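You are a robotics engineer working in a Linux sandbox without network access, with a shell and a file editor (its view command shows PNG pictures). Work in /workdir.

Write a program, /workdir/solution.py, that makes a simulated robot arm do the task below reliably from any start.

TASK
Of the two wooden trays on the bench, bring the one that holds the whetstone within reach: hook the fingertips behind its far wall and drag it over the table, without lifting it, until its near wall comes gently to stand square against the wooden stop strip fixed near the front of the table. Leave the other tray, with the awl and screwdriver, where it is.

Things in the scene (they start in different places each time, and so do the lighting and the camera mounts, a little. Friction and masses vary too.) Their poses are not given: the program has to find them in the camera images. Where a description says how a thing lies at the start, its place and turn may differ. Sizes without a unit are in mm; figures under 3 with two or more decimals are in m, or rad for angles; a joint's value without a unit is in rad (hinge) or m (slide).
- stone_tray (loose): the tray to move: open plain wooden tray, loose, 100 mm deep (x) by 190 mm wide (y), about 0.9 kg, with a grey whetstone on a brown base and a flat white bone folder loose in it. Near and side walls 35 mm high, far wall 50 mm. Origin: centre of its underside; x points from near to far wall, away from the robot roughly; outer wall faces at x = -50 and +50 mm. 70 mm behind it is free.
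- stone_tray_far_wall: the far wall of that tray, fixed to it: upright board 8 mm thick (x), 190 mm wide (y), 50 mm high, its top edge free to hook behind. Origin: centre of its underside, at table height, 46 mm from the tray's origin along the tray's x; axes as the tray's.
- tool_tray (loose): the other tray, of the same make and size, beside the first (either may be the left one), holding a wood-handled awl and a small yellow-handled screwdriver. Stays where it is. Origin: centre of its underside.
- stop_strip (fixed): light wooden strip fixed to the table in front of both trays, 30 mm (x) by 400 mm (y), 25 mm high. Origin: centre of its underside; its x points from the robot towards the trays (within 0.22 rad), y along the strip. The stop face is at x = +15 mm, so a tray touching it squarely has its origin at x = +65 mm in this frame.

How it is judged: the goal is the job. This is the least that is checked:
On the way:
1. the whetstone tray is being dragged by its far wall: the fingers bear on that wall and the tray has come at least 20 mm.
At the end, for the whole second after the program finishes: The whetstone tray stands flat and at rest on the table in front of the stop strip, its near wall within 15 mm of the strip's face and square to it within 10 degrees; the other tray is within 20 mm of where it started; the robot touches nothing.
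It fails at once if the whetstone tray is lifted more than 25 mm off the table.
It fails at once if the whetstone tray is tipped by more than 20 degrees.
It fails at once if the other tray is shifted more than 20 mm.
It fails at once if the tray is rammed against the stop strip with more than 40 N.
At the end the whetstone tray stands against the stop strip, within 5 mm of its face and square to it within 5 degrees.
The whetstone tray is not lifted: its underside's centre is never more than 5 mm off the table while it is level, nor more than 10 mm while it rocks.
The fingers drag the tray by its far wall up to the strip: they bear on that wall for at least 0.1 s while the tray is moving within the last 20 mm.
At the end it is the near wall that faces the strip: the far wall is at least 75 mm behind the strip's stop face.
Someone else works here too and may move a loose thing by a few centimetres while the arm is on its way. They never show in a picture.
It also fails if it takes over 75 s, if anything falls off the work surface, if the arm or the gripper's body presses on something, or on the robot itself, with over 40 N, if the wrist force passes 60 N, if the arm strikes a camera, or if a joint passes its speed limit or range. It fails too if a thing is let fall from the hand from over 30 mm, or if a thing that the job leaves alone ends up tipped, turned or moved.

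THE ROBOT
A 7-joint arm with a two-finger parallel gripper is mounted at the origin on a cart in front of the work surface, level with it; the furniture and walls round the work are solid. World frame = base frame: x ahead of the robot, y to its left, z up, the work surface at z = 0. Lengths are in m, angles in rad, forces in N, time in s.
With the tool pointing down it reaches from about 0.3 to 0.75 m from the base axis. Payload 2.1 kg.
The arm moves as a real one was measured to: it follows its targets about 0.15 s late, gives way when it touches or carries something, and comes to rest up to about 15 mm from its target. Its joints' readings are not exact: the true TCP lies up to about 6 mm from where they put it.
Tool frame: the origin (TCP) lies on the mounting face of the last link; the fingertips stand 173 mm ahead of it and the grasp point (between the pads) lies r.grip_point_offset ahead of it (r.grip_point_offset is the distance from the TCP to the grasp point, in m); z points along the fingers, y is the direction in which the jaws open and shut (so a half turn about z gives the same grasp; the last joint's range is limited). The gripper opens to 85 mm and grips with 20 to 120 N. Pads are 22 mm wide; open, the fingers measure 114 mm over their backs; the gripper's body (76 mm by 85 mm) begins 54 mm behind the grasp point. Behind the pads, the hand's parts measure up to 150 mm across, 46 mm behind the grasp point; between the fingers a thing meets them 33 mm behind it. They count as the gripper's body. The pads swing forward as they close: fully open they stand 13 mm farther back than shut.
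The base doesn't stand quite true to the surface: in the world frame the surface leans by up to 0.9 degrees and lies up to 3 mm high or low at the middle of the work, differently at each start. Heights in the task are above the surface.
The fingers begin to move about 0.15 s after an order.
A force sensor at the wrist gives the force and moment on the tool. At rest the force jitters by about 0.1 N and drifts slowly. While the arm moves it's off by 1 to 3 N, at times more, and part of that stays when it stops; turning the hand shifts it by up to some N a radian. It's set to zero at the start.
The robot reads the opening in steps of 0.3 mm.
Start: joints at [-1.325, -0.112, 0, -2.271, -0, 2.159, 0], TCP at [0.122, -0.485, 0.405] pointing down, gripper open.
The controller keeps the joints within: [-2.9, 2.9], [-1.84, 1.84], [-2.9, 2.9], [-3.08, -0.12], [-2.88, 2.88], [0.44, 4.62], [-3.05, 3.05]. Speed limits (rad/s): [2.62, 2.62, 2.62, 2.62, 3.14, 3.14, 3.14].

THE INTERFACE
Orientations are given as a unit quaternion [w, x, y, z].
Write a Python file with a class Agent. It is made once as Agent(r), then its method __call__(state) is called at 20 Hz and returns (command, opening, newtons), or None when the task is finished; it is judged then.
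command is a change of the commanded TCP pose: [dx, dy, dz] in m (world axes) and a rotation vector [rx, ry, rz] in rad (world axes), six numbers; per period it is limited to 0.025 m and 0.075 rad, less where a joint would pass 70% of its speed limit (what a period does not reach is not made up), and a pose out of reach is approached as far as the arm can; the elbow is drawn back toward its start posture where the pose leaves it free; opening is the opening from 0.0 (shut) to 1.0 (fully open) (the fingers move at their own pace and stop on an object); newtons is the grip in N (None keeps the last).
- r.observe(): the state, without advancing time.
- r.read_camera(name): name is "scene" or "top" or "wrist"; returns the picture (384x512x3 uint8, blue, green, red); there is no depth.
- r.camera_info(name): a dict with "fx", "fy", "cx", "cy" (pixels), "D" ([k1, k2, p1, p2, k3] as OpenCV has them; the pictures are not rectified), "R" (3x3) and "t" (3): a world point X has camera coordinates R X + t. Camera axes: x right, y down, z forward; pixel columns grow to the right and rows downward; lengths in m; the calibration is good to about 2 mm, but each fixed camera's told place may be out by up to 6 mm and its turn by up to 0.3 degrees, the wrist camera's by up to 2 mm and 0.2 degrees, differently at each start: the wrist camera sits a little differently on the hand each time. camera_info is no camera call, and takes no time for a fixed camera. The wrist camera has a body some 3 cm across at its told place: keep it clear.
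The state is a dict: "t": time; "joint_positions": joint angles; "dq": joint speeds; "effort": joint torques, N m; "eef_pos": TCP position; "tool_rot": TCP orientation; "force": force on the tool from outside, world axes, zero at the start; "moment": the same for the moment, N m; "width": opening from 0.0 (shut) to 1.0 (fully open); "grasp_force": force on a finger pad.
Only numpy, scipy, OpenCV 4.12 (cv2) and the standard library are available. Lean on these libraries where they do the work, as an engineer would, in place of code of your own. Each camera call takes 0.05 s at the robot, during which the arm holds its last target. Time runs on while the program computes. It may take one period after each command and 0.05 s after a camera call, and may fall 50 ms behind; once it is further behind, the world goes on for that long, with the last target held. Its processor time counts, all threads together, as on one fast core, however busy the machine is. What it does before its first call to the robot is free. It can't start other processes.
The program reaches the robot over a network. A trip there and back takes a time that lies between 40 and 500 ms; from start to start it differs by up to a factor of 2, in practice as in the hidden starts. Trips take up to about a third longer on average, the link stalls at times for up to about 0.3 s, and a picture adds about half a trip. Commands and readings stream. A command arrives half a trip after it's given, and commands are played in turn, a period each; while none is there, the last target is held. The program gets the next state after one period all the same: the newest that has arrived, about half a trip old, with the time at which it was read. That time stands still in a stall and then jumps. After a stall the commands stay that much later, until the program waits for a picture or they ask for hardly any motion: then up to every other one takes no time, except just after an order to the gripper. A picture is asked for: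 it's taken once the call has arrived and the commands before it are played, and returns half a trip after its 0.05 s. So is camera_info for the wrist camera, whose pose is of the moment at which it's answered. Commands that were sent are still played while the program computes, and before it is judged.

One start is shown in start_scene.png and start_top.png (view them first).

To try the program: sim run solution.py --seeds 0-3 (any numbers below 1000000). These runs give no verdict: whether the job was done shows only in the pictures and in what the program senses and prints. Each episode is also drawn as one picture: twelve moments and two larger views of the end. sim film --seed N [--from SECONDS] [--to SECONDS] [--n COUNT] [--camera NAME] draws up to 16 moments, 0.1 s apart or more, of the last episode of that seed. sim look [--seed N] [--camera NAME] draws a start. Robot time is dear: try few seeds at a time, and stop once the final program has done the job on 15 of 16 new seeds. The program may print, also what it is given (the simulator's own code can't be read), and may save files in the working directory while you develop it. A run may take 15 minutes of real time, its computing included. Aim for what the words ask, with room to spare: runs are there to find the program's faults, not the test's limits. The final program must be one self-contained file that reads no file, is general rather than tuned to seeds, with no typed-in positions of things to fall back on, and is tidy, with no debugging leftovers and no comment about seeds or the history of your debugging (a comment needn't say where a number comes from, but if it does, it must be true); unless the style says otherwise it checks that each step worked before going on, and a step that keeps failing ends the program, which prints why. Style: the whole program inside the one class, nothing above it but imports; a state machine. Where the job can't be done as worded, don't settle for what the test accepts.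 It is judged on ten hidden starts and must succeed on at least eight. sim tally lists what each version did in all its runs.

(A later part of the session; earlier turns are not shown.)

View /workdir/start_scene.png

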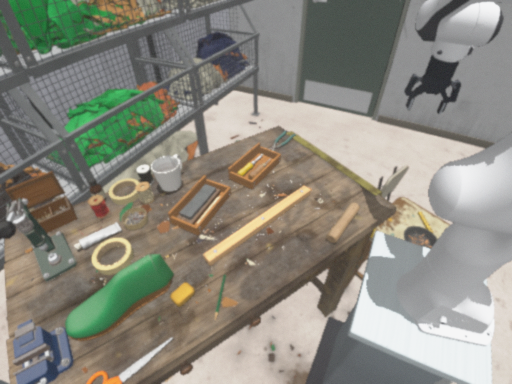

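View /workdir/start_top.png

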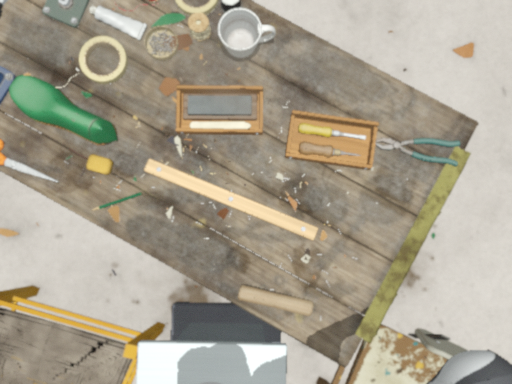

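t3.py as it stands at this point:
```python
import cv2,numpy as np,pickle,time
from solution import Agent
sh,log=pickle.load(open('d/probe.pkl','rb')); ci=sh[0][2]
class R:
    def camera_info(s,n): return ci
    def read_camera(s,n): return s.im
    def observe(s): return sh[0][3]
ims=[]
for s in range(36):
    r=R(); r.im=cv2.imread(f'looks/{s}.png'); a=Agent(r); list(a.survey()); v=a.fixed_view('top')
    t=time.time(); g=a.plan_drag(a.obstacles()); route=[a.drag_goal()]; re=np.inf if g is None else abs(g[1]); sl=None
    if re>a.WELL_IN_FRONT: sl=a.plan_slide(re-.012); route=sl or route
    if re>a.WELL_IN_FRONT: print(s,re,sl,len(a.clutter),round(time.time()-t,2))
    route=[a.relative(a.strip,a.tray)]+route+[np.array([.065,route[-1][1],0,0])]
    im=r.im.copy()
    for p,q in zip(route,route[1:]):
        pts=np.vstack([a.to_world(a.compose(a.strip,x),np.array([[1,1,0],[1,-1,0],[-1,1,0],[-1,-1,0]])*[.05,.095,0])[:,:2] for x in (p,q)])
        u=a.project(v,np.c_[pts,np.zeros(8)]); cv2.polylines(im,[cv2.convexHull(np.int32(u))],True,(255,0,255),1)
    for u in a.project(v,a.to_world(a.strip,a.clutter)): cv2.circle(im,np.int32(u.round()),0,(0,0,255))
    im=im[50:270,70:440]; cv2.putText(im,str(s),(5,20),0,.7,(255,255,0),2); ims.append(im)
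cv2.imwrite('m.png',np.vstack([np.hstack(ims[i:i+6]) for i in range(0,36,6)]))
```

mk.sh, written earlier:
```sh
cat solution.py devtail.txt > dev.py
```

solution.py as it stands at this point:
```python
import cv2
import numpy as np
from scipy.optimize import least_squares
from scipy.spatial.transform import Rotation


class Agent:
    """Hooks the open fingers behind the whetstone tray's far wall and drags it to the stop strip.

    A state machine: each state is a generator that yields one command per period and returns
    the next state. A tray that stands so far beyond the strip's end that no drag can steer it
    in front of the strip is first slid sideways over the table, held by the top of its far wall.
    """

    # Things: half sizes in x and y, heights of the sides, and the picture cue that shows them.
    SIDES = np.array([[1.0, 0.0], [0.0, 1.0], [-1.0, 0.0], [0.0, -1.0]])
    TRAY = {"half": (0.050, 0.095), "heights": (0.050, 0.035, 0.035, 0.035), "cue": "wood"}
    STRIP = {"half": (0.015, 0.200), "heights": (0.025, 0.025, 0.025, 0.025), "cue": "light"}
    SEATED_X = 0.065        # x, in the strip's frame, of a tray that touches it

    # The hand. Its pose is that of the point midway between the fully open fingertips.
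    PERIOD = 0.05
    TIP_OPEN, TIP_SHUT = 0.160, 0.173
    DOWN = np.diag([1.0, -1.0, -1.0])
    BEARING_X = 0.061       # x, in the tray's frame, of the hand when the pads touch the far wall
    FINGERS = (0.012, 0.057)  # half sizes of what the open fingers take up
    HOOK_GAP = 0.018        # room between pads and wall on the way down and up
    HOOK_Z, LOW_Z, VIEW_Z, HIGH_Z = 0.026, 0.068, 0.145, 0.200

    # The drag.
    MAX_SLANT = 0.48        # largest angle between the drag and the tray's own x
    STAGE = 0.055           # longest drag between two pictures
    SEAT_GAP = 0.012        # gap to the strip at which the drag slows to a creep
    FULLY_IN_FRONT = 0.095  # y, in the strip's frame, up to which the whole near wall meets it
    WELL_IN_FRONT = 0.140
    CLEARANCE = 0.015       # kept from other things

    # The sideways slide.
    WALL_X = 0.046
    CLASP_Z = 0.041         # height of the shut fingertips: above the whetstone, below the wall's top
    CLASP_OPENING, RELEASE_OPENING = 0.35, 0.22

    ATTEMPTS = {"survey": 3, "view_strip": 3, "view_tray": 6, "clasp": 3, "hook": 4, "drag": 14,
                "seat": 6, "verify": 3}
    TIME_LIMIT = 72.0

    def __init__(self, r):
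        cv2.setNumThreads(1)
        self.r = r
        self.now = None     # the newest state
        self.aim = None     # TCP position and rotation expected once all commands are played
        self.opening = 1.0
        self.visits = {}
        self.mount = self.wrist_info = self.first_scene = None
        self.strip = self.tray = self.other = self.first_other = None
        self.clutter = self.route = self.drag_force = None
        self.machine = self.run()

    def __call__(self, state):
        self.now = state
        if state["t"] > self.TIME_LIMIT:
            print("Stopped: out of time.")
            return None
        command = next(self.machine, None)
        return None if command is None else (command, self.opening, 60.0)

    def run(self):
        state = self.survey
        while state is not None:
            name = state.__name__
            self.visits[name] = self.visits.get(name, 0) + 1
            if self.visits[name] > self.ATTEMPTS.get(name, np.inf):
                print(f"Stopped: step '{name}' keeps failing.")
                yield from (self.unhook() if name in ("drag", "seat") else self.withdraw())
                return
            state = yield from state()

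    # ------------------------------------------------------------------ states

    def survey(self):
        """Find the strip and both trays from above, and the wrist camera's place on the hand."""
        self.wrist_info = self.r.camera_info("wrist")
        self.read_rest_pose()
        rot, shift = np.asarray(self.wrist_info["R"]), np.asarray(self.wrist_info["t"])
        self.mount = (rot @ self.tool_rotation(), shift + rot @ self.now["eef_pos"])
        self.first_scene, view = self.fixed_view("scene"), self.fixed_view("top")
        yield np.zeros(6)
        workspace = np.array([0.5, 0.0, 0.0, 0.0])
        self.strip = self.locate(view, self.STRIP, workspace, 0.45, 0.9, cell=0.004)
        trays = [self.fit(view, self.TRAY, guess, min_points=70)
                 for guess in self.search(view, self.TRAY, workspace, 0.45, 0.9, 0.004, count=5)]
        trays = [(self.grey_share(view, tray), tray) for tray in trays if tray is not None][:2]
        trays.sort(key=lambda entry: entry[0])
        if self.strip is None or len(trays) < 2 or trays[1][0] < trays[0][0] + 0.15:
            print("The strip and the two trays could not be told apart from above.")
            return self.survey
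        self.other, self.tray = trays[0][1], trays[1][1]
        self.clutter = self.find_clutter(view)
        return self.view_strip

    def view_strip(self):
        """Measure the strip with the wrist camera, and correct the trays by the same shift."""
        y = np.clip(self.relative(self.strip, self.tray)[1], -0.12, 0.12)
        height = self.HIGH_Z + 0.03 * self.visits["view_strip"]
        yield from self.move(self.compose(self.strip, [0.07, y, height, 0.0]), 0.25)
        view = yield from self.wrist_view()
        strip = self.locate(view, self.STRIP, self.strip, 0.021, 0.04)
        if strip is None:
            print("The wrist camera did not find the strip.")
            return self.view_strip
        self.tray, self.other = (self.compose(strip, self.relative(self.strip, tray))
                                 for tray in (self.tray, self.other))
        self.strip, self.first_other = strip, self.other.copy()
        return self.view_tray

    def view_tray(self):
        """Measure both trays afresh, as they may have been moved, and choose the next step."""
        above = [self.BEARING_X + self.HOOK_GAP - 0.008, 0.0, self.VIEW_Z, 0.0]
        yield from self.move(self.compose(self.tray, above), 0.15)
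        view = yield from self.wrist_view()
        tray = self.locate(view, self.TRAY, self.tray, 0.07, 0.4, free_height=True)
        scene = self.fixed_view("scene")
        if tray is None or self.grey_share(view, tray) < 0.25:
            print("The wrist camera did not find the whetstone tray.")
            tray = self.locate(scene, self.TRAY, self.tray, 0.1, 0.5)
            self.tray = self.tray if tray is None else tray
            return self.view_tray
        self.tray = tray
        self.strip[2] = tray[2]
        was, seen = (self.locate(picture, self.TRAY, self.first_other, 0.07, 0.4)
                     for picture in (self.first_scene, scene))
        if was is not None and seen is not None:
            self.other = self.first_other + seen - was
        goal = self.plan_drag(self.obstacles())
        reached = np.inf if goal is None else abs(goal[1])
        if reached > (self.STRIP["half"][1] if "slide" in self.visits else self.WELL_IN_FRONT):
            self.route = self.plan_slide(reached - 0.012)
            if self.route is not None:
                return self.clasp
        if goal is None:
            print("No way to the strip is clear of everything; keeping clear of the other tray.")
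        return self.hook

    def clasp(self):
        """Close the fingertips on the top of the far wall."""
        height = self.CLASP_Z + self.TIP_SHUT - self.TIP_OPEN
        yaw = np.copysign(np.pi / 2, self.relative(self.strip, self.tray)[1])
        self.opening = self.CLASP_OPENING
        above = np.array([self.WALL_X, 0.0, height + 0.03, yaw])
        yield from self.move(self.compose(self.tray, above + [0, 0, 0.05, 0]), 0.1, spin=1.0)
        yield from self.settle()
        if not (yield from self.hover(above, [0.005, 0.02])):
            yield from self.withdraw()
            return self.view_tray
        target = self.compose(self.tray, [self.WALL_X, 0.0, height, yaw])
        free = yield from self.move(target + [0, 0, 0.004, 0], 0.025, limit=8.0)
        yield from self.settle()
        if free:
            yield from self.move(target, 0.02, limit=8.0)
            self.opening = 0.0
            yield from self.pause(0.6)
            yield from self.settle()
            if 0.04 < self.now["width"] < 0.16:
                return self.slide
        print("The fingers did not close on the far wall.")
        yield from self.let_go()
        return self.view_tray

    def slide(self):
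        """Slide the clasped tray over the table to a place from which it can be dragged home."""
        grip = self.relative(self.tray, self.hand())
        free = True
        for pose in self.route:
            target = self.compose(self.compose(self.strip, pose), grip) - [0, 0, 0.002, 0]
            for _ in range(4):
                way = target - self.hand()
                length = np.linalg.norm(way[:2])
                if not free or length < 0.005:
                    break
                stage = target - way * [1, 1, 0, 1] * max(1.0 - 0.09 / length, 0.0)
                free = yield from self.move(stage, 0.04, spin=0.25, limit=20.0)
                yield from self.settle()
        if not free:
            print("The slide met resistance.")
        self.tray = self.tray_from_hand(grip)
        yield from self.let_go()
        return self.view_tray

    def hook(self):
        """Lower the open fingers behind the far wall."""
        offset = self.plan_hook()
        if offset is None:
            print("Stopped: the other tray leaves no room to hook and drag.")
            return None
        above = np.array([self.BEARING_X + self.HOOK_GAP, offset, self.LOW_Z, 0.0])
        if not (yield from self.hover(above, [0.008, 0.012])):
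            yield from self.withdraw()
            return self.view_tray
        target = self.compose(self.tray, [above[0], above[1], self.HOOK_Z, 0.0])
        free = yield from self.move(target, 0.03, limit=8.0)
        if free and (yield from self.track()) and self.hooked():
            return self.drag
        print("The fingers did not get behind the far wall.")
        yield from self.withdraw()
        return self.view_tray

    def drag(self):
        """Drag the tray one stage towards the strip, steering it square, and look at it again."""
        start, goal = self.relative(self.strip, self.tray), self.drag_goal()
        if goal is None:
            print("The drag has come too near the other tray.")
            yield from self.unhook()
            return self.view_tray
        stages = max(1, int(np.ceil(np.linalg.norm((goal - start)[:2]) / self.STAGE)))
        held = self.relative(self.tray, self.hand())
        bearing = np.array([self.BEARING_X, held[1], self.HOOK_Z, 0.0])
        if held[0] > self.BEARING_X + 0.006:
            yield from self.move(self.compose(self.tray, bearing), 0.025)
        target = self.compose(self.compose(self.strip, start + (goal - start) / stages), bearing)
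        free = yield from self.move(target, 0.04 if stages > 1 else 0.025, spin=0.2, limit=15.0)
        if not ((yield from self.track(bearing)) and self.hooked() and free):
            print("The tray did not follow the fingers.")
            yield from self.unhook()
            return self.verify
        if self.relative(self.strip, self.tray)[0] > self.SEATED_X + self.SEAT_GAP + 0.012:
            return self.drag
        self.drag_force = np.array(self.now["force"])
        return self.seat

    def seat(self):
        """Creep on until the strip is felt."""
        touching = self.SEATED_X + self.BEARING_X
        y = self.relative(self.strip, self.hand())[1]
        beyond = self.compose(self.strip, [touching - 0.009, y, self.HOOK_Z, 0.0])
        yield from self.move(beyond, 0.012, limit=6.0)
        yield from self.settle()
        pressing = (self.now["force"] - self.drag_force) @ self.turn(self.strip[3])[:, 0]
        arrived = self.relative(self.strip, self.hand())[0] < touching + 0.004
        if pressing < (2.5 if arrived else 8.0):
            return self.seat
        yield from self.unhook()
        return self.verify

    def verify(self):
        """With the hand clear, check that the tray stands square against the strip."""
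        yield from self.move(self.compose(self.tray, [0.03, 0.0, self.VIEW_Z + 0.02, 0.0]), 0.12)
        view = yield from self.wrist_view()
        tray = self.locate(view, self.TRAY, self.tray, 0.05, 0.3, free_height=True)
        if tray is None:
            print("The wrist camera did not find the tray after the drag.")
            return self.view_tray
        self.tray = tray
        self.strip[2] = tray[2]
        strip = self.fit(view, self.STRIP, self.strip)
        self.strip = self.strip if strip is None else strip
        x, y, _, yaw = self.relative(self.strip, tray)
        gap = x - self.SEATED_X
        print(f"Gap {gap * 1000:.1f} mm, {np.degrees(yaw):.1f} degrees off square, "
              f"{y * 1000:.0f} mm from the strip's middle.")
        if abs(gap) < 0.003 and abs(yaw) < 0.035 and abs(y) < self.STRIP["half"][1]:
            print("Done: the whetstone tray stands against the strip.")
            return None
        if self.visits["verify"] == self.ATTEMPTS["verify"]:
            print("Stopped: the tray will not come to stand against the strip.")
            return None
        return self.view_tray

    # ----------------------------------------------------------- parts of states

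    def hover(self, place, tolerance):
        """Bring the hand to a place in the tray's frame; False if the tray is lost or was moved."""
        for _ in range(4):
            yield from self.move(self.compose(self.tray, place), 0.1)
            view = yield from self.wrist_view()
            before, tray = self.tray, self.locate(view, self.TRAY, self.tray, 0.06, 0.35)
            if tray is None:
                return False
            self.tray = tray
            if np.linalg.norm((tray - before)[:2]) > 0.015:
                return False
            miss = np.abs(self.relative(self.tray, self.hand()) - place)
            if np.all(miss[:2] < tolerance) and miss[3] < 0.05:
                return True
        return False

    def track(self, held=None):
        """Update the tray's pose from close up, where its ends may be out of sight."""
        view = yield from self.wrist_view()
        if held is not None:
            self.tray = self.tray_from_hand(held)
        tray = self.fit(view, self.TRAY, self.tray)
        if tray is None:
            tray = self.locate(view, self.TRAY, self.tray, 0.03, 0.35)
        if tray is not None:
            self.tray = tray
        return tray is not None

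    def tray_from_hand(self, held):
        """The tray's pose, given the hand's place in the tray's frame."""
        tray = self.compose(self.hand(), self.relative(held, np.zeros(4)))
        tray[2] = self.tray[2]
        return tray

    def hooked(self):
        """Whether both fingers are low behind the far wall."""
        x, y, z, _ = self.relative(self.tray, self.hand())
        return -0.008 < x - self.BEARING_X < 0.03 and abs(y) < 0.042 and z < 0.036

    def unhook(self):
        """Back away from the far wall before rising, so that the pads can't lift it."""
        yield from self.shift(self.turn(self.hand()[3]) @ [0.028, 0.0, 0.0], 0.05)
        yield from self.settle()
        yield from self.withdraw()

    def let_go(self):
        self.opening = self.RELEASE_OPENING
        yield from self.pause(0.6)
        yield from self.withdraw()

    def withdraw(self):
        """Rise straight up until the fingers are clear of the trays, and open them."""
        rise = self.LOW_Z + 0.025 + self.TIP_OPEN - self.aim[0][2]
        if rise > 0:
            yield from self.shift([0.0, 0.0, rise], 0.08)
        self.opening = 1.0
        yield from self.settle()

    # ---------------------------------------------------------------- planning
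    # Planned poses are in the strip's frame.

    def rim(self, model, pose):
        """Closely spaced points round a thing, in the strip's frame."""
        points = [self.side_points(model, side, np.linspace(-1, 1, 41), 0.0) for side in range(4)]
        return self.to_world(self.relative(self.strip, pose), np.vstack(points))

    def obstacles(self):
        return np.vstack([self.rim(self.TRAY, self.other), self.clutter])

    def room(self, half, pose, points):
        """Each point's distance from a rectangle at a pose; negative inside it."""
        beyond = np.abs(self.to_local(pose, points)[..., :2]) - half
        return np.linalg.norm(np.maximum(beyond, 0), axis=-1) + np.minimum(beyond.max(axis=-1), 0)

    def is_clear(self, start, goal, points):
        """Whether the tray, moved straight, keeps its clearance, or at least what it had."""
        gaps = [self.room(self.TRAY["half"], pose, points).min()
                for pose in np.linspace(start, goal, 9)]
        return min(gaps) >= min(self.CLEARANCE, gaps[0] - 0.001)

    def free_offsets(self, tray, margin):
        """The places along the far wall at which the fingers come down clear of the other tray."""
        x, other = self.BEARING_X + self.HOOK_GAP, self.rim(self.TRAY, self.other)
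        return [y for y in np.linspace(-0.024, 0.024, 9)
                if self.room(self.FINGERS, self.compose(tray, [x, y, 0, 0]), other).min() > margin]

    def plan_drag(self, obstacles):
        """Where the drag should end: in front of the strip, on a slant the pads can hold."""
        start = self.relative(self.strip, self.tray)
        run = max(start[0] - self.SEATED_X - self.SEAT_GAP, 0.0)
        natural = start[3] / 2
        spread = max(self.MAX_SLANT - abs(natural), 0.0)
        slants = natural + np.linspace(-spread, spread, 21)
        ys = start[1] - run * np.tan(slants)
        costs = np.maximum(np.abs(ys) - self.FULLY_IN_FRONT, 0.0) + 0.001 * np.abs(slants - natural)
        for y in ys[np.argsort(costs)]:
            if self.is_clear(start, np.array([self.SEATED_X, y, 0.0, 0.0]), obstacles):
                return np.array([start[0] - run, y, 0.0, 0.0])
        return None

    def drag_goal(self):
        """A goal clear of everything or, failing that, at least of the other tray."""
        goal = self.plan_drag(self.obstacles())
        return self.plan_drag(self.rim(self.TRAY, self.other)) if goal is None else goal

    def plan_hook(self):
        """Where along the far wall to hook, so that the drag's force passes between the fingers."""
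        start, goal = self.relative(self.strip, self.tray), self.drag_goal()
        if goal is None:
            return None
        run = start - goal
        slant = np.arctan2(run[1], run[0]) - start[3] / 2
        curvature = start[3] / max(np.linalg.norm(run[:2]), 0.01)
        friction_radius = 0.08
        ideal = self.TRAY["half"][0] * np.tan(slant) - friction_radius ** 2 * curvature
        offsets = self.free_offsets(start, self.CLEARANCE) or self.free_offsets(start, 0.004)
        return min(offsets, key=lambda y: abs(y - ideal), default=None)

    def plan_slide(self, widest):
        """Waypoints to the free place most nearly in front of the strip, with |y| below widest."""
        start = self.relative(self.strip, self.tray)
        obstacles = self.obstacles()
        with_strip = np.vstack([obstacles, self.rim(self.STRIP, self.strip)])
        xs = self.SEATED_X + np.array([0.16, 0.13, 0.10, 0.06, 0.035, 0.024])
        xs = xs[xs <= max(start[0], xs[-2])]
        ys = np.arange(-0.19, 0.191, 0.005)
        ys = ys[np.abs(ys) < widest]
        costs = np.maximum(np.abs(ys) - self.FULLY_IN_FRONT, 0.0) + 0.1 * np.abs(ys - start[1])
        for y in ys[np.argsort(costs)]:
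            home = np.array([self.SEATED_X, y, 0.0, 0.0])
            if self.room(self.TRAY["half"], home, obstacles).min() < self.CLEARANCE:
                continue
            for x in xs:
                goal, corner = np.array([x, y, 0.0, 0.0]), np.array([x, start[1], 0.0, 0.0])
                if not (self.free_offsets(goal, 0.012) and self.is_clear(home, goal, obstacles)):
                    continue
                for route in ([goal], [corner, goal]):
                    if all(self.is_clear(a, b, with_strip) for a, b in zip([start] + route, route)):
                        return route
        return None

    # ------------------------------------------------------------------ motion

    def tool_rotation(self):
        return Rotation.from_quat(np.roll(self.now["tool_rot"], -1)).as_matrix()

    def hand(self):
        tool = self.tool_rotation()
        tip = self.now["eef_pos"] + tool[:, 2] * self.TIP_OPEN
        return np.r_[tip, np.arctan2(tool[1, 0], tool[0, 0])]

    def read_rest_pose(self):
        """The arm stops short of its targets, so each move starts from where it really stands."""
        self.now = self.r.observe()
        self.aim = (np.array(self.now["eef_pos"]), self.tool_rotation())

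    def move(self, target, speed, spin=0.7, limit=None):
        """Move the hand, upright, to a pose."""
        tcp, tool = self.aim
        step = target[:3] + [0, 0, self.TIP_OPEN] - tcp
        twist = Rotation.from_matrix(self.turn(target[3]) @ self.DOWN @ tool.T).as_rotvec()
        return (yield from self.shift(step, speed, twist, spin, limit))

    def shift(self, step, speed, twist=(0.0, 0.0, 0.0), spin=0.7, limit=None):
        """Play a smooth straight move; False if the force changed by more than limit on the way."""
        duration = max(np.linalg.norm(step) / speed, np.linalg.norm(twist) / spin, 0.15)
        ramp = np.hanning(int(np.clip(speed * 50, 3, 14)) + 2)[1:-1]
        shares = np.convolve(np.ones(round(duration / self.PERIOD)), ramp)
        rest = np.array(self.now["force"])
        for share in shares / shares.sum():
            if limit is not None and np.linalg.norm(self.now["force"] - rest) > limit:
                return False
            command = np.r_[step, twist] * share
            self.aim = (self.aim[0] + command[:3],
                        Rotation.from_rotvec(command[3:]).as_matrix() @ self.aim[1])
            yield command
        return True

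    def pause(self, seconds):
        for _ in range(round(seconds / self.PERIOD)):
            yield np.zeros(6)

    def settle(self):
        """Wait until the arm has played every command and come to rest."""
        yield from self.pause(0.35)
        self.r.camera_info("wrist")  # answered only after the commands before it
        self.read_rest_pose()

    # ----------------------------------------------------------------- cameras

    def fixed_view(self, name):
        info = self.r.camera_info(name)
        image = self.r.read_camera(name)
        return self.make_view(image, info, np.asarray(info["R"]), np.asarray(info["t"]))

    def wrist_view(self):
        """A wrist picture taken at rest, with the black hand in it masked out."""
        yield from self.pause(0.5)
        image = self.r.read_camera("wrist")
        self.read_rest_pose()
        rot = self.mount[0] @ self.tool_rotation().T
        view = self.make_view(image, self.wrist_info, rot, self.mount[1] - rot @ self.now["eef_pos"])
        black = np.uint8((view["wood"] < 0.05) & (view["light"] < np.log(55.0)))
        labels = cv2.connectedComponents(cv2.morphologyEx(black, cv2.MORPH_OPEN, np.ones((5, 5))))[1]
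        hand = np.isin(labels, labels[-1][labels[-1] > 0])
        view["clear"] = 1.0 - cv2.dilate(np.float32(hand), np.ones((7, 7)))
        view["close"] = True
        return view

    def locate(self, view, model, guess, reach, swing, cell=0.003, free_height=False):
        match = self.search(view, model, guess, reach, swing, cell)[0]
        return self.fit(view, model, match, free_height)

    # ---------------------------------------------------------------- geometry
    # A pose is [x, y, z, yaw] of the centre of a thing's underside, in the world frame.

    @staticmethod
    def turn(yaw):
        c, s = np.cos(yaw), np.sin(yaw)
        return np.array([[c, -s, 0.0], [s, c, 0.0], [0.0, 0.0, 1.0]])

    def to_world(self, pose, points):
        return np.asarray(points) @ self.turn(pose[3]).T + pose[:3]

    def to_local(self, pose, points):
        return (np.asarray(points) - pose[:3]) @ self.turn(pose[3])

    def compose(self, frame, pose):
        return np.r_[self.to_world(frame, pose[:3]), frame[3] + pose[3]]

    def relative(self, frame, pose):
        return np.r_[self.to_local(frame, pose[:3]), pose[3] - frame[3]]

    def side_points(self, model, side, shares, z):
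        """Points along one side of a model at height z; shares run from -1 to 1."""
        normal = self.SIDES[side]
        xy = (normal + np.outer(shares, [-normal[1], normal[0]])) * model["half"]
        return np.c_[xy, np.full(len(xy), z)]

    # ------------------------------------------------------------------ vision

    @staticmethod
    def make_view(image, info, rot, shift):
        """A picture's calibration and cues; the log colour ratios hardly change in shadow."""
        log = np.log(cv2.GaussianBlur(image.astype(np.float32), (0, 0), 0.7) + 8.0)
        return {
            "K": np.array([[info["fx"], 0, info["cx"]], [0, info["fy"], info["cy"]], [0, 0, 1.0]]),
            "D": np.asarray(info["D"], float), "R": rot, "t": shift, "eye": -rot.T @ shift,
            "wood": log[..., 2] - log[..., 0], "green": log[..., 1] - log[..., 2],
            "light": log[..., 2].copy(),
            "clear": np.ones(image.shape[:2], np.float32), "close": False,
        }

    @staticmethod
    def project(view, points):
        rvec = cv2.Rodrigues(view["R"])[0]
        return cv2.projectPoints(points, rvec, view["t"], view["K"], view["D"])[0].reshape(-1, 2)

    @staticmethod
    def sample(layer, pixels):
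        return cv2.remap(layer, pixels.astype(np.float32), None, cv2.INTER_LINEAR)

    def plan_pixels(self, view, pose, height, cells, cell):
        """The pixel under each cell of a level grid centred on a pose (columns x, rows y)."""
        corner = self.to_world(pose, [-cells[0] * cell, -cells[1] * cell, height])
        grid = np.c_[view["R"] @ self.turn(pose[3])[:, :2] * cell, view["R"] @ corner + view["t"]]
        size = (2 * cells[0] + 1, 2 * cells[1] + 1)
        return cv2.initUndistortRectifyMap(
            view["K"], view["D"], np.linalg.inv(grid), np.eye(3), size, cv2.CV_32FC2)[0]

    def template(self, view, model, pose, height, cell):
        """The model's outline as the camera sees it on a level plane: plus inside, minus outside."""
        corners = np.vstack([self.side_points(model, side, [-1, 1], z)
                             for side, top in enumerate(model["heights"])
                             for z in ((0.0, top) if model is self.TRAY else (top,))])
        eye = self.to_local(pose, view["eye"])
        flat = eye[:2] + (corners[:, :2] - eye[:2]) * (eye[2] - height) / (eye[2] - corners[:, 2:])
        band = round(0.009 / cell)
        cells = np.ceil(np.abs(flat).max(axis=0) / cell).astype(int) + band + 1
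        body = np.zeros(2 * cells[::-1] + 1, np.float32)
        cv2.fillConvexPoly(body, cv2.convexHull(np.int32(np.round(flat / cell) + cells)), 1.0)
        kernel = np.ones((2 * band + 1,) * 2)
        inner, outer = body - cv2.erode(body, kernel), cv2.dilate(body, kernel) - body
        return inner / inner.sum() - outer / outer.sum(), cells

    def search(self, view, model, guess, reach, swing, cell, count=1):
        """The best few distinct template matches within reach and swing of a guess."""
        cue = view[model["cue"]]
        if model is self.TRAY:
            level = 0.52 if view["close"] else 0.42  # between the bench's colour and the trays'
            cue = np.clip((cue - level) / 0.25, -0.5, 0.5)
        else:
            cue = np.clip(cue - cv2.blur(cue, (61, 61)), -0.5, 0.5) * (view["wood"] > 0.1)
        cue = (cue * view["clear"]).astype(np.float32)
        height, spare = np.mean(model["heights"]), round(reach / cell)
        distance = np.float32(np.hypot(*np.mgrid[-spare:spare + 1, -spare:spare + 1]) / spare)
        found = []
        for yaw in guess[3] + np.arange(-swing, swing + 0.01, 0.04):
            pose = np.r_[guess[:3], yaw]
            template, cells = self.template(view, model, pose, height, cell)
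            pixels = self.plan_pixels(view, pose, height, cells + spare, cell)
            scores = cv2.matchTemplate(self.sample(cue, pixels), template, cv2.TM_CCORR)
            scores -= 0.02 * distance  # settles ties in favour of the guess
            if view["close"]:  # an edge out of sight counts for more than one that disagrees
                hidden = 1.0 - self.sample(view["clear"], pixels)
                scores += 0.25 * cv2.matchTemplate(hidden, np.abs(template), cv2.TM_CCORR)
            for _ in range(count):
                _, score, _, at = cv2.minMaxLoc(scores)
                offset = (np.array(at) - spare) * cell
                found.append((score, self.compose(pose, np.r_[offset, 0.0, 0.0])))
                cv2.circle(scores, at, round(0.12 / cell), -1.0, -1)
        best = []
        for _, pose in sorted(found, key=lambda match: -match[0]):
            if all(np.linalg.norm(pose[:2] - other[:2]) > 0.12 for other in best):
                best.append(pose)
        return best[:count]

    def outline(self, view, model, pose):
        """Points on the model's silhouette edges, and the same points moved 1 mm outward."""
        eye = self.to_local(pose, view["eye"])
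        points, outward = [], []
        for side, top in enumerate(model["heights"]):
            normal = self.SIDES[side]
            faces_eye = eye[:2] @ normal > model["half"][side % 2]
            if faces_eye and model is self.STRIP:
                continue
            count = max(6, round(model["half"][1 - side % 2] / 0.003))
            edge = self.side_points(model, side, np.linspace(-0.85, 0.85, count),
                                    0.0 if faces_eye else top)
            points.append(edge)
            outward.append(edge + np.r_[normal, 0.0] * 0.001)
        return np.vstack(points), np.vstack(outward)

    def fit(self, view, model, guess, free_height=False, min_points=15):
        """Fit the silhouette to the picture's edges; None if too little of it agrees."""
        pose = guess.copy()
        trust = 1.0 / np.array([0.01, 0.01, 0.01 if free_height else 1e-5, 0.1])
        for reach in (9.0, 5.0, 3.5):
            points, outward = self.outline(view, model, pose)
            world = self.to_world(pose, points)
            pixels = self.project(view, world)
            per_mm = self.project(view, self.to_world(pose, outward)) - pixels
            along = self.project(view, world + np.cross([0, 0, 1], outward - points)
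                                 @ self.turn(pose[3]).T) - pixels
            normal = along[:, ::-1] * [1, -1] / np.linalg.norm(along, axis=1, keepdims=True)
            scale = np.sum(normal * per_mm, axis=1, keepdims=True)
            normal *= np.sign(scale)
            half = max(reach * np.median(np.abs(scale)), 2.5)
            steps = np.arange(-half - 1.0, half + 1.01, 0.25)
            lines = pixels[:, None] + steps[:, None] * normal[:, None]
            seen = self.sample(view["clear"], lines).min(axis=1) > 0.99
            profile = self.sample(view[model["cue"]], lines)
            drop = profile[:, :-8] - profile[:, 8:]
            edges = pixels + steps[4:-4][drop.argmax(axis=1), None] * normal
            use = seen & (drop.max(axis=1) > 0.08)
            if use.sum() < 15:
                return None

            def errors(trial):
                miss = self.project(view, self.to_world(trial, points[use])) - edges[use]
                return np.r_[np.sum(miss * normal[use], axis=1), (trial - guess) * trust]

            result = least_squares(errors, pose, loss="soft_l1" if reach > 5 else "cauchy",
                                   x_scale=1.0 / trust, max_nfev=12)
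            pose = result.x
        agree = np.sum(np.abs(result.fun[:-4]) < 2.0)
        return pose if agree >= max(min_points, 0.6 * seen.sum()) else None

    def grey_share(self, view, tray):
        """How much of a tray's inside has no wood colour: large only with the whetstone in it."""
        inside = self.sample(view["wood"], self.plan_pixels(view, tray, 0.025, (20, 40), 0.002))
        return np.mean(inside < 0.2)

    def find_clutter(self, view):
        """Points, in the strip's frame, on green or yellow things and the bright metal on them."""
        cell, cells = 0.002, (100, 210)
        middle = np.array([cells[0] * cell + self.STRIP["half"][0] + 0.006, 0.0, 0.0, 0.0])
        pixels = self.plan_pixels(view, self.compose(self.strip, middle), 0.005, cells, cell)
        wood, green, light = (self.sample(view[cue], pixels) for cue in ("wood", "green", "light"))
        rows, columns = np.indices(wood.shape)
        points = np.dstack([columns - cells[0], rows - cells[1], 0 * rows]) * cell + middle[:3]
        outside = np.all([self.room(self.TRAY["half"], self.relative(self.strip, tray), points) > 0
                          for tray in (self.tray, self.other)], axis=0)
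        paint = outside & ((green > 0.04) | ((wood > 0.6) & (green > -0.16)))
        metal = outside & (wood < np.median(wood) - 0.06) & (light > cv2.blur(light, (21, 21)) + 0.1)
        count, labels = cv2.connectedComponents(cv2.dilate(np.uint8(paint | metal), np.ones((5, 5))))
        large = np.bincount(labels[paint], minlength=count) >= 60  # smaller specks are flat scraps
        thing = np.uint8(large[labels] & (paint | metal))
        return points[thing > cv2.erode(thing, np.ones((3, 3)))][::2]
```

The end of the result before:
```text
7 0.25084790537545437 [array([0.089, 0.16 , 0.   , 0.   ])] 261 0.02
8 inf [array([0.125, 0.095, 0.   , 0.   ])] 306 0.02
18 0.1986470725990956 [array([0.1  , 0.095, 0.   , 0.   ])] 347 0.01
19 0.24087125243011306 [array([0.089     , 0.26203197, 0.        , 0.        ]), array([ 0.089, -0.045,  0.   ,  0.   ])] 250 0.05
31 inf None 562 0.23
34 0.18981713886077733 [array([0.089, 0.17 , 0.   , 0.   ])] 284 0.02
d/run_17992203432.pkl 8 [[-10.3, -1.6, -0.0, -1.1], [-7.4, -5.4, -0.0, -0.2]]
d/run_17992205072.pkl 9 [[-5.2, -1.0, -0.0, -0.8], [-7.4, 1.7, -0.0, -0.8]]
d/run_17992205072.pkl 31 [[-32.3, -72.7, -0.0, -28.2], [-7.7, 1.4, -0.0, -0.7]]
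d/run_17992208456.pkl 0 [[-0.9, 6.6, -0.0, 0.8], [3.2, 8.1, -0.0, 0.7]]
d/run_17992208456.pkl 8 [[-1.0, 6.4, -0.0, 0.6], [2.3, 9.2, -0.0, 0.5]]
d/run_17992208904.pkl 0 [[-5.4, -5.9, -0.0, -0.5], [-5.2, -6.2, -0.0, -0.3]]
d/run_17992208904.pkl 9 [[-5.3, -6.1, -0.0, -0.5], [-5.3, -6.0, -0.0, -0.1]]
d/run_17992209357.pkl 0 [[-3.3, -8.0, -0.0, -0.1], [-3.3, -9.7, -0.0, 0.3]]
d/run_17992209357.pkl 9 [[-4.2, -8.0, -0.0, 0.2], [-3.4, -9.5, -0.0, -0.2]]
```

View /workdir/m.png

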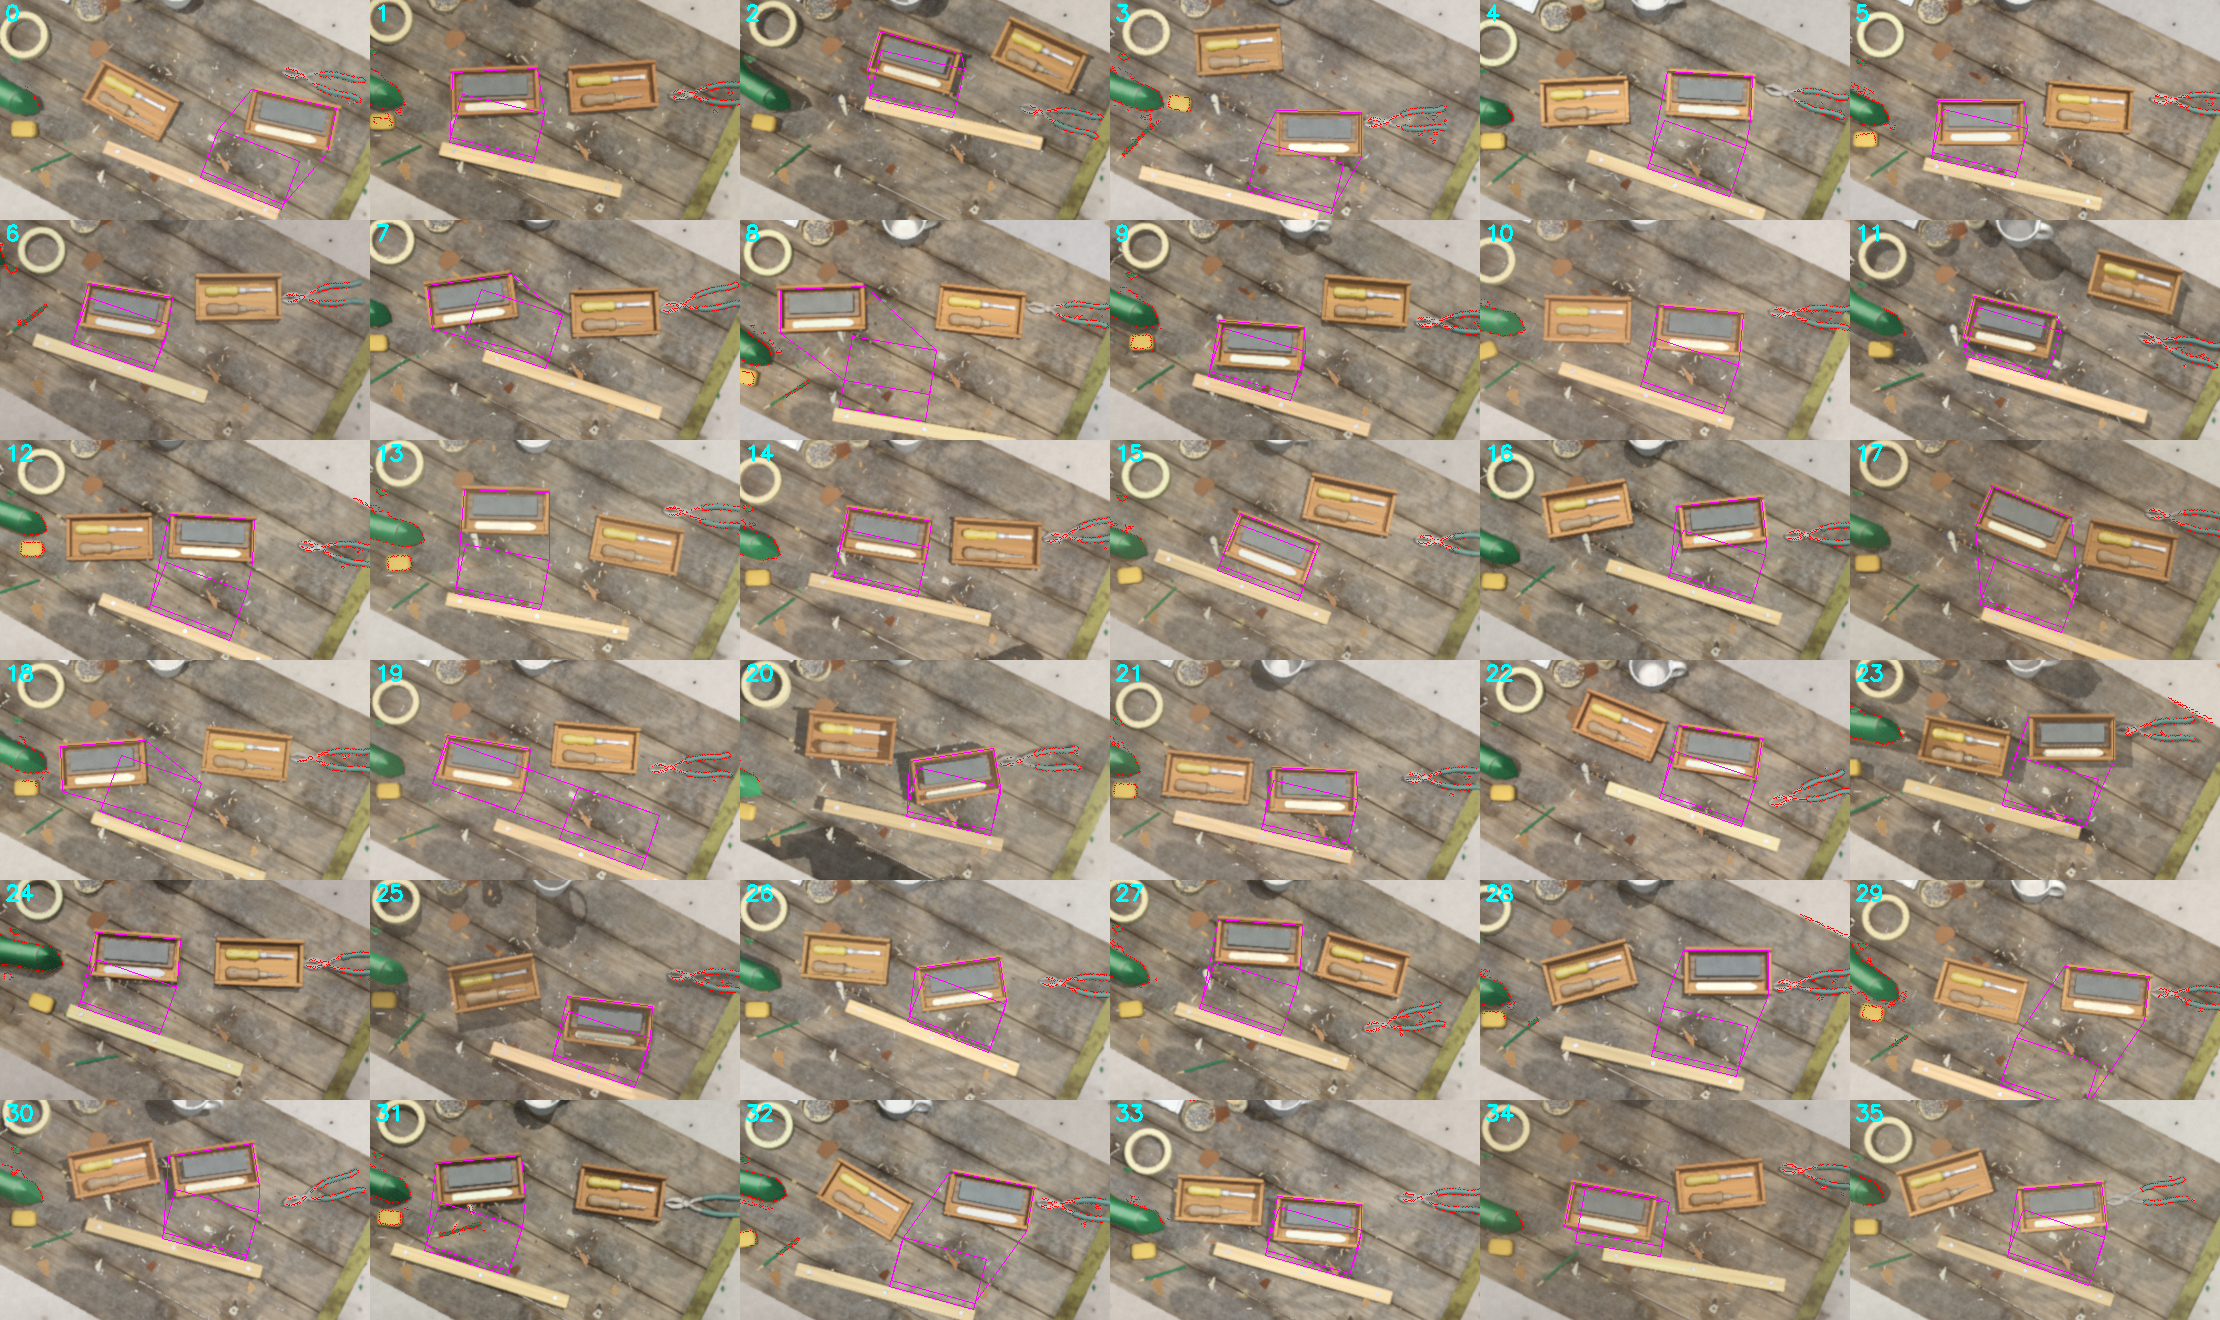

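```bash
cd /workdir; python3 - <<'E'
s=open('solution.py').read()
def rep(a,b):
    global s
    assert s.count(a)==1,(a,s.count(a)); s=s.replace(a,b)
rep("""        large = np.bincount(labels[paint], minlength=count) >= 60  # smaller specks are flat scraps
        thing = np.uint8(large[labels] & (paint | metal))
""","""        size = np.bincount(labels[paint], minlength=count)[labels]
        thing = np.uint8((paint & (size >= 60)) | (metal & (size >= 350)))  # the rest is flat scraps
""")
rep("""            for _ in range(4):
                way""","""            for _ in range(6):
                way""")
open('solution.py','w').write(s)
E
python3 t3.py; sh mk.sh; sim run dev.py --seeds 19,8,2,20,17
```

```text
7 0.25084790537545437 [array([0.089, 0.16 , 0.   , 0.   ])] 261 0.01
8 inf [array([0.125, 0.095, 0.   , 0.   ])] 279 0.03
18 0.1986470725990956 [array([0.1  , 0.095, 0.   , 0.   ])] 347 0.01
19 0.24087125243011306 [array([0.089     , 0.26203197, 0.        , 0.        ]), array([ 0.089, -0.045,  0.   ,  0.   ])] 250 0.05
31 inf None 539 0.13
34 0.18981713886077733 [array([0.089, 0.17 , 0.   , 0.   ])] 284 0.02
seed 19: ran (56.83 s, 0.42 s of it while the program computed)
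  peaks (forces smoothed over 0.04 s; joint_speed as a share of its limit): {'wrist_N': 9.47, 'joint_speed': 0.31}
  printed:
    1.5 view_strip tray [119.3, 268.7, -0.0, 9.9] hand [-358.8, -625.1, 244.3, -65.4] oth [234.1, 46.9, -0.0, 14.1] z -0.0 F [ 0.   0.1 -0.1]
    5.7 view_tray tray [119.3, 268.7, -0.0, 9.9] hand [-81.6, -122.1, 230.9, -9.2] oth [234.1, 46.9, -0.0, 14.1] z -0.0 F [-0.2  0.1 -0.3]
    8.6 clasp tray [118.9, 269.8, 0.0, 10.1] hand [76.0, -2.1, 141.4, -0.4] oth [234.2, 46.9, -1.3, 14.2] z 1.3 F [-0.6  0.1 -0.5]
    17.7 slide tray [117.4, 274.9, -0.0, 9.7] hand [46.3, 0.4, 54.2, 90.1] oth [234.2, 46.9, -1.3, 14.2] z 1.3 F [-4.1 -0.8  4.3]
    33.4 view_tray tray [85.3, -26.1, -0.0, -0.1] hand [52.3, -2.0, 87.9, 90.1] oth [234.2, 46.9, -1.3, 14.2] z 1.3 F [-0.5 -0.1 -0.6]
    37.1 hook tray [87.4, -29.1, 0.0, -0.4] hand [70.0, 0.6, 146.1, 2.1] oth [233.5, 47.1, 1.8, 13.7] z -1.8 F [-0.4 -0.1 -0.4]
    44.2 drag tray [87.4, -27.3, 0.0, -0.2] hand [79.2, 7.0, 26.5, -0.3] oth [233.5, 47.1, 1.8, 13.7] z -1.8 F [-0.4  0.2 -0.2]
    46.7 seat tray [87.3, -27.0, 0.0, -0.2] hand [59.7, 7.3, 18.5, -0.1] oth [233.5, 47.1, 1.8, 13.7] z -1.8 F [ 0.8 -0.3 -1. ]
    53.3 verify tray [87.3, -27.0, 0.0, -0.2] hand [60.0, 8.5, 90.7, 0.4] oth [233.5, 47.1, 1.8, 13.7] z -1.8 F [-0.4  0.1 -0.4]
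    Gap -0.8 mm, -0.0 degrees off square, -29 mm from the strip's middle.
    Done: the whetstone tray stands against the strip.
    55.3 end tray [64.2, -29.4, 0.0, -0.0] hand [52.7, 3.5, 165.2, -0.3] oth [233.5, 47.1, 2.1, 13.7] z -2.1 F [ 0.2  0.1 -0.1]
    /workdir/d/run_17992212666.pkl
seed 8: ran (57.63 s, 0.47 s of it while the program computed)
  peaks (forces smoothed over 0.04 s; joint_speed as a share of its limit): {'wrist_N': 10.63, 'joint_speed': 0.31}
  printed:
    2.0 view_strip tray [224.9, 266.6, -0.0, 11.8] hand [-510.5, -599.4, 244.3, -76.7] oth [276.5, -79.1, -0.0, 3.0] z -0.0 F [0.1 0.  0. ]
    6.4 view_tray tray [224.9, 266.6, -0.0, 11.8] hand [-191.6, -106.7, 230.8, -11.3] oth [276.5, -79.1, -0.0, 3.0] z -0.0 F [ 2.6 -0.1 -0.2]
    10.0 clasp tray [225.6, 266.8, 0.0, 12.1] hand [75.2, -1.7, 144.7, -1.3] oth [276.6, -78.8, 1.1, 2.9] z -1.1 F [ 2.7  0.6 -0.2]
    19.9 slide tray [222.7, 271.9, -0.0, 11.5] hand [46.1, 0.0, 54.5, 90.0] oth [276.6, -78.8, 1.1, 2.9] z -1.1 F [0.7 3.1 2.8]
    30.8 view_tray tray [126.1, 95.5, -0.0, 0.0] hand [42.6, -3.1, 83.7, 89.9] oth [276.6, -78.8, 1.1, 2.9] z -1.1 F [ 3.5  2.9 -0.4]
    34.6 hook tray [128.2, 92.8, 0.0, -0.2] hand [70.6, 0.0, 142.9, 1.9] oth [277.1, -78.1, 0.6, 2.7] z -0.6 F [ 2.5  0.3 -0.1]
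    42.4 drag tray [127.5, 93.9, 0.0, 0.1] hand [79.2, 1.2, 26.5, -0.3] oth [277.1, -78.1, 0.6, 2.7] z -0.6 F [ 2.4 -0.1  0. ]
    46.8 seat tray [87.3, 93.9, 0.0, -0.2] hand [59.6, 2.4, 18.5, -0.0] oth [277.1, -78.1, 0.6, 2.7] z -0.6 F [ 4.  0. -1.]
    53.7 verify tray [87.3, 93.9, 0.0, -0.2] hand [59.7, 6.3, 89.1, 0.4] oth [277.1, -78.1, 0.6, 2.7] z -0.6 F [ 2.4  0.  -0. ]
    Gap -0.1 mm, 0.2 degrees off square, 91 mm from the strip's middle.
    Done: the whetstone tray stands against the strip.
    56.0 end tray [64.9, 90.9, -0.0, 0.2] hand [50.5, 3.1, 165.6, -0.2] oth [276.5, -78.3, 0.8, 2.8] z -0.8 F [ 2.6 -0.2 -0.1]
    /workdir/d/run_17992212736.pkl
seed 2: ran (28.07 s, 0.6 s of it while the program computed)
  peaks (forces smoothed over 0.04 s; joint_speed as a share of its limit): {'wrist_N': 4.5, 'joint_speed': 0.24}
  printed:
    1.3 view_strip tray [116.2, 115.7, -0.0, -3.1] hand [-394.8, -562.0, 244.3, -57.8] oth [190.2, -151.1, -0.0, -12.4] z 0.0 F [-0.2 -0.   0.1]
    6.0 view_tray tray [116.2, 115.7, -0.0, -3.1] hand [-49.3, 6.0, 228.1, 2.9] oth [190.2, -151.1, -0.0, -12.4] z -0.0 F [-0.2  0.7  0.2]
    8.4 hook tray [113.5, 116.8, 0.0, -3.0] hand [72.3, -3.0, 146.6, -0.2] oth [189.5, -150.1, -0.3, -12.7] z 0.3 F [ 0.1  0.4 -0.1]
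    13.8 drag tray [112.6, 118.4, 0.0, -2.9] hand [78.1, 24.8, 25.8, -0.1] oth [189.5, -150.1, -0.3, -12.7] z 0.3 F [-0.6  0.6  0. ]
    17.3 drag tray [90.0, 105.9, 0.0, -0.3] hand [58.8, 24.7, 20.4, -0.1] oth [189.5, -150.1, -0.3, -12.7] z 0.3 F [ 1.6  0.8 -1.1]
    19.0 seat tray [79.4, 101.0, 0.0, 0.0] hand [58.7, 22.1, 25.9, 0.1] oth [189.5, -150.1, -0.3, -12.7] z 0.3 F [ 1.6  0.6 -1. ]
    24.5 verify tray [79.4, 101.0, 0.0, 0.0] hand [66.5, 21.6, 90.1, 0.0] oth [189.5, -150.1, -0.3, -12.7] z 0.3 F [-0.   0.4  0. ]
    Gap -0.5 mm, 0.2 degrees off square, 100 mm from the strip's middle.
    Done: the whetstone tray stands against the strip.
    26.6 end tray [64.5, 99.9, -0.0, 0.2] hand [46.2, -1.3, 164.2, -0.4] oth [190.2, -152.1, 0.1, -12.7] z -0.1 F [-0.1  0.2 -0.1]
    /workdir/d/run_17992212183.pkl
seed 20: ran (27.53 s, 0.37 s of it while the program computed)
  peaks (forces smoothed over 0.04 s; joint_speed as a share of its limit): {'wrist_N': 6.71, 'joint_speed': 0.2}
  printed:
    1.4 view_strip tray [127.0, -68.4, 0.0, 21.5] hand [-462.7, -241.1, 244.3, -83.7] oth [158.6, 176.3, 0.0, 7.0] z 0.0 F [0.  0.1 0. ]
    5.2 view_tray tray [127.0, -68.4, 0.0, 21.5] hand [-59.8, 26.7, 230.1, -22.2] oth [158.6, 176.3, 0.0, 7.0] z -0.0 F [-1.6 -1.5  0.2]
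    7.7 hook tray [125.8, -67.2, 0.0, 21.6] hand [72.4, -3.4, 141.9, 0.2] oth [158.6, 176.1, -2.0, 6.7] z 2.0 F [-1.7 -2.2 -0.1]
    13.1 drag tray [125.3, -63.8, 0.0, 22.1] hand [77.4, -24.0, 27.0, -0.2] oth [158.6, 176.1, -2.0, 6.7] z 2.0 F [-1.9 -2.2 -0.1]
    17.6 seat tray [86.5, -71.3, 0.0, 1.9] hand [60.0, -29.8, 19.7, -0.3] oth [158.6, 176.1, -2.0, 6.7] z 2.0 F [-0.6 -2.2 -0.7]
    23.9 verify tray [86.5, -71.3, 0.0, 1.9] hand [59.8, -28.6, 87.3, -2.4] oth [158.6, 176.1, -2.0, 6.7] z 2.0 F [-1.6 -1.3 -0.2]
    Gap -0.5 mm, 0.3 degrees off square, -74 mm from the strip's middle.
    Done: the whetstone tray stands against the strip.
    26.0 end tray [64.5, -74.1, 0.0, 0.3] hand [51.9, 3.3, 165.5, 1.6] oth [156.9, 175.1, -1.0, 7.0] z 1.0 F [-1.4 -1.5 -0.1]
    /workdir/d/run_17992212163.pkl
seed 17: ran (35.82 s, 0.29 s of it while the program computed)
  peaks (forces smoothed over 0.04 s; joint_speed as a share of its limit): {'wrist_N': 7.15, 'joint_speed': 0.23}
  printed:
    1.8 view_strip tray [216.2, 180.1, -0.0, -3.3] hand [-282.2, -577.2, 244.3, -52.6] oth [229.1, -56.6, -0.0, 7.1] z -0.0 F [ 0.1 -0.  -0.1]
    5.9 view_tray tray [216.2, 180.1, -0.0, -3.3] hand [-157.5, -63.5, 230.9, 3.7] oth [229.1, -56.6, -0.0, 7.1] z -0.0 F [-0.7 -0.5  0.2]
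    9.2 hook tray [216.4, 180.4, 0.0, -3.0] hand [75.4, -0.2, 140.6, 0.0] oth [229.1, -56.6, -2.9, 7.3] z 2.9 F [-0.4 -0.4  0.1]
    15.0 drag tray [215.7, 182.2, 0.0, -3.1] hand [78.2, 24.6, 26.4, -0.7] oth [229.1, -56.6, -2.9, 7.3] z 2.9 F [-0.5 -0.1  0.3]
    18.5 drag tray [178.3, 168.0, 0.0, -2.6] hand [61.4, 21.7, 19.9, 0.1] oth [229.1, -56.6, -2.9, 7.3] z 2.9 F [ 0.8 -0.3 -0.6]
    20.9 drag tray [143.8, 155.6, 0.0, -1.8] hand [61.5, 18.6, 26.1, 0.1] oth [229.1, -56.6, -2.9, 7.3] z 2.9 F [ 0.7 -0.5 -0.5]
    23.2 drag tray [109.3, 140.6, 0.0, -1.0] hand [61.7, 17.9, 25.7, 0.1] oth [229.1, -56.6, -2.9, 7.3] z 2.9 F [ 0.7 -0.6 -0.5]
    26.0 seat tray [75.9, 125.8, 0.0, -0.1] hand [61.9, 17.3, 25.9, 0.1] oth [229.1, -56.6, -2.9, 7.3] z 2.9 F [ 0.9 -0.4 -0.9]
    31.9 verify tray [75.9, 125.8, 0.0, -0.1] hand [71.2, 16.9, 86.1, 0.1] oth [229.1, -56.6, -2.9, 7.3] z 2.9 F [-0.6 -0.6  0.2]
    Gap -0.2 mm, -0.0 degrees off square, 120 mm from the strip's middle.
    Done: the whetstone tray stands against the strip.
    34.2 end tray [64.8, 119.8, 0.0, -0.0] hand [40.0, 5.1, 166.3, -0.3] oth [228.0, -57.5, -1.3, 7.2] z 1.3 F [-0.5 -0.5  0.3]
    /workdir/d/run_17992212789.pkl
seed 2 drawn, picture: /workdir/pics/film_11_2.png
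seed 8 drawn, picture: /workdir/pics/film_11_8.png
seed 17 drawn, picture: /workdir/pics/film_11_17.png
seed 19 drawn, picture: /workdir/pics/film_11_19.png
seed 20 drawn, picture: /workdir/pics/film_11_20.png
5 run
```

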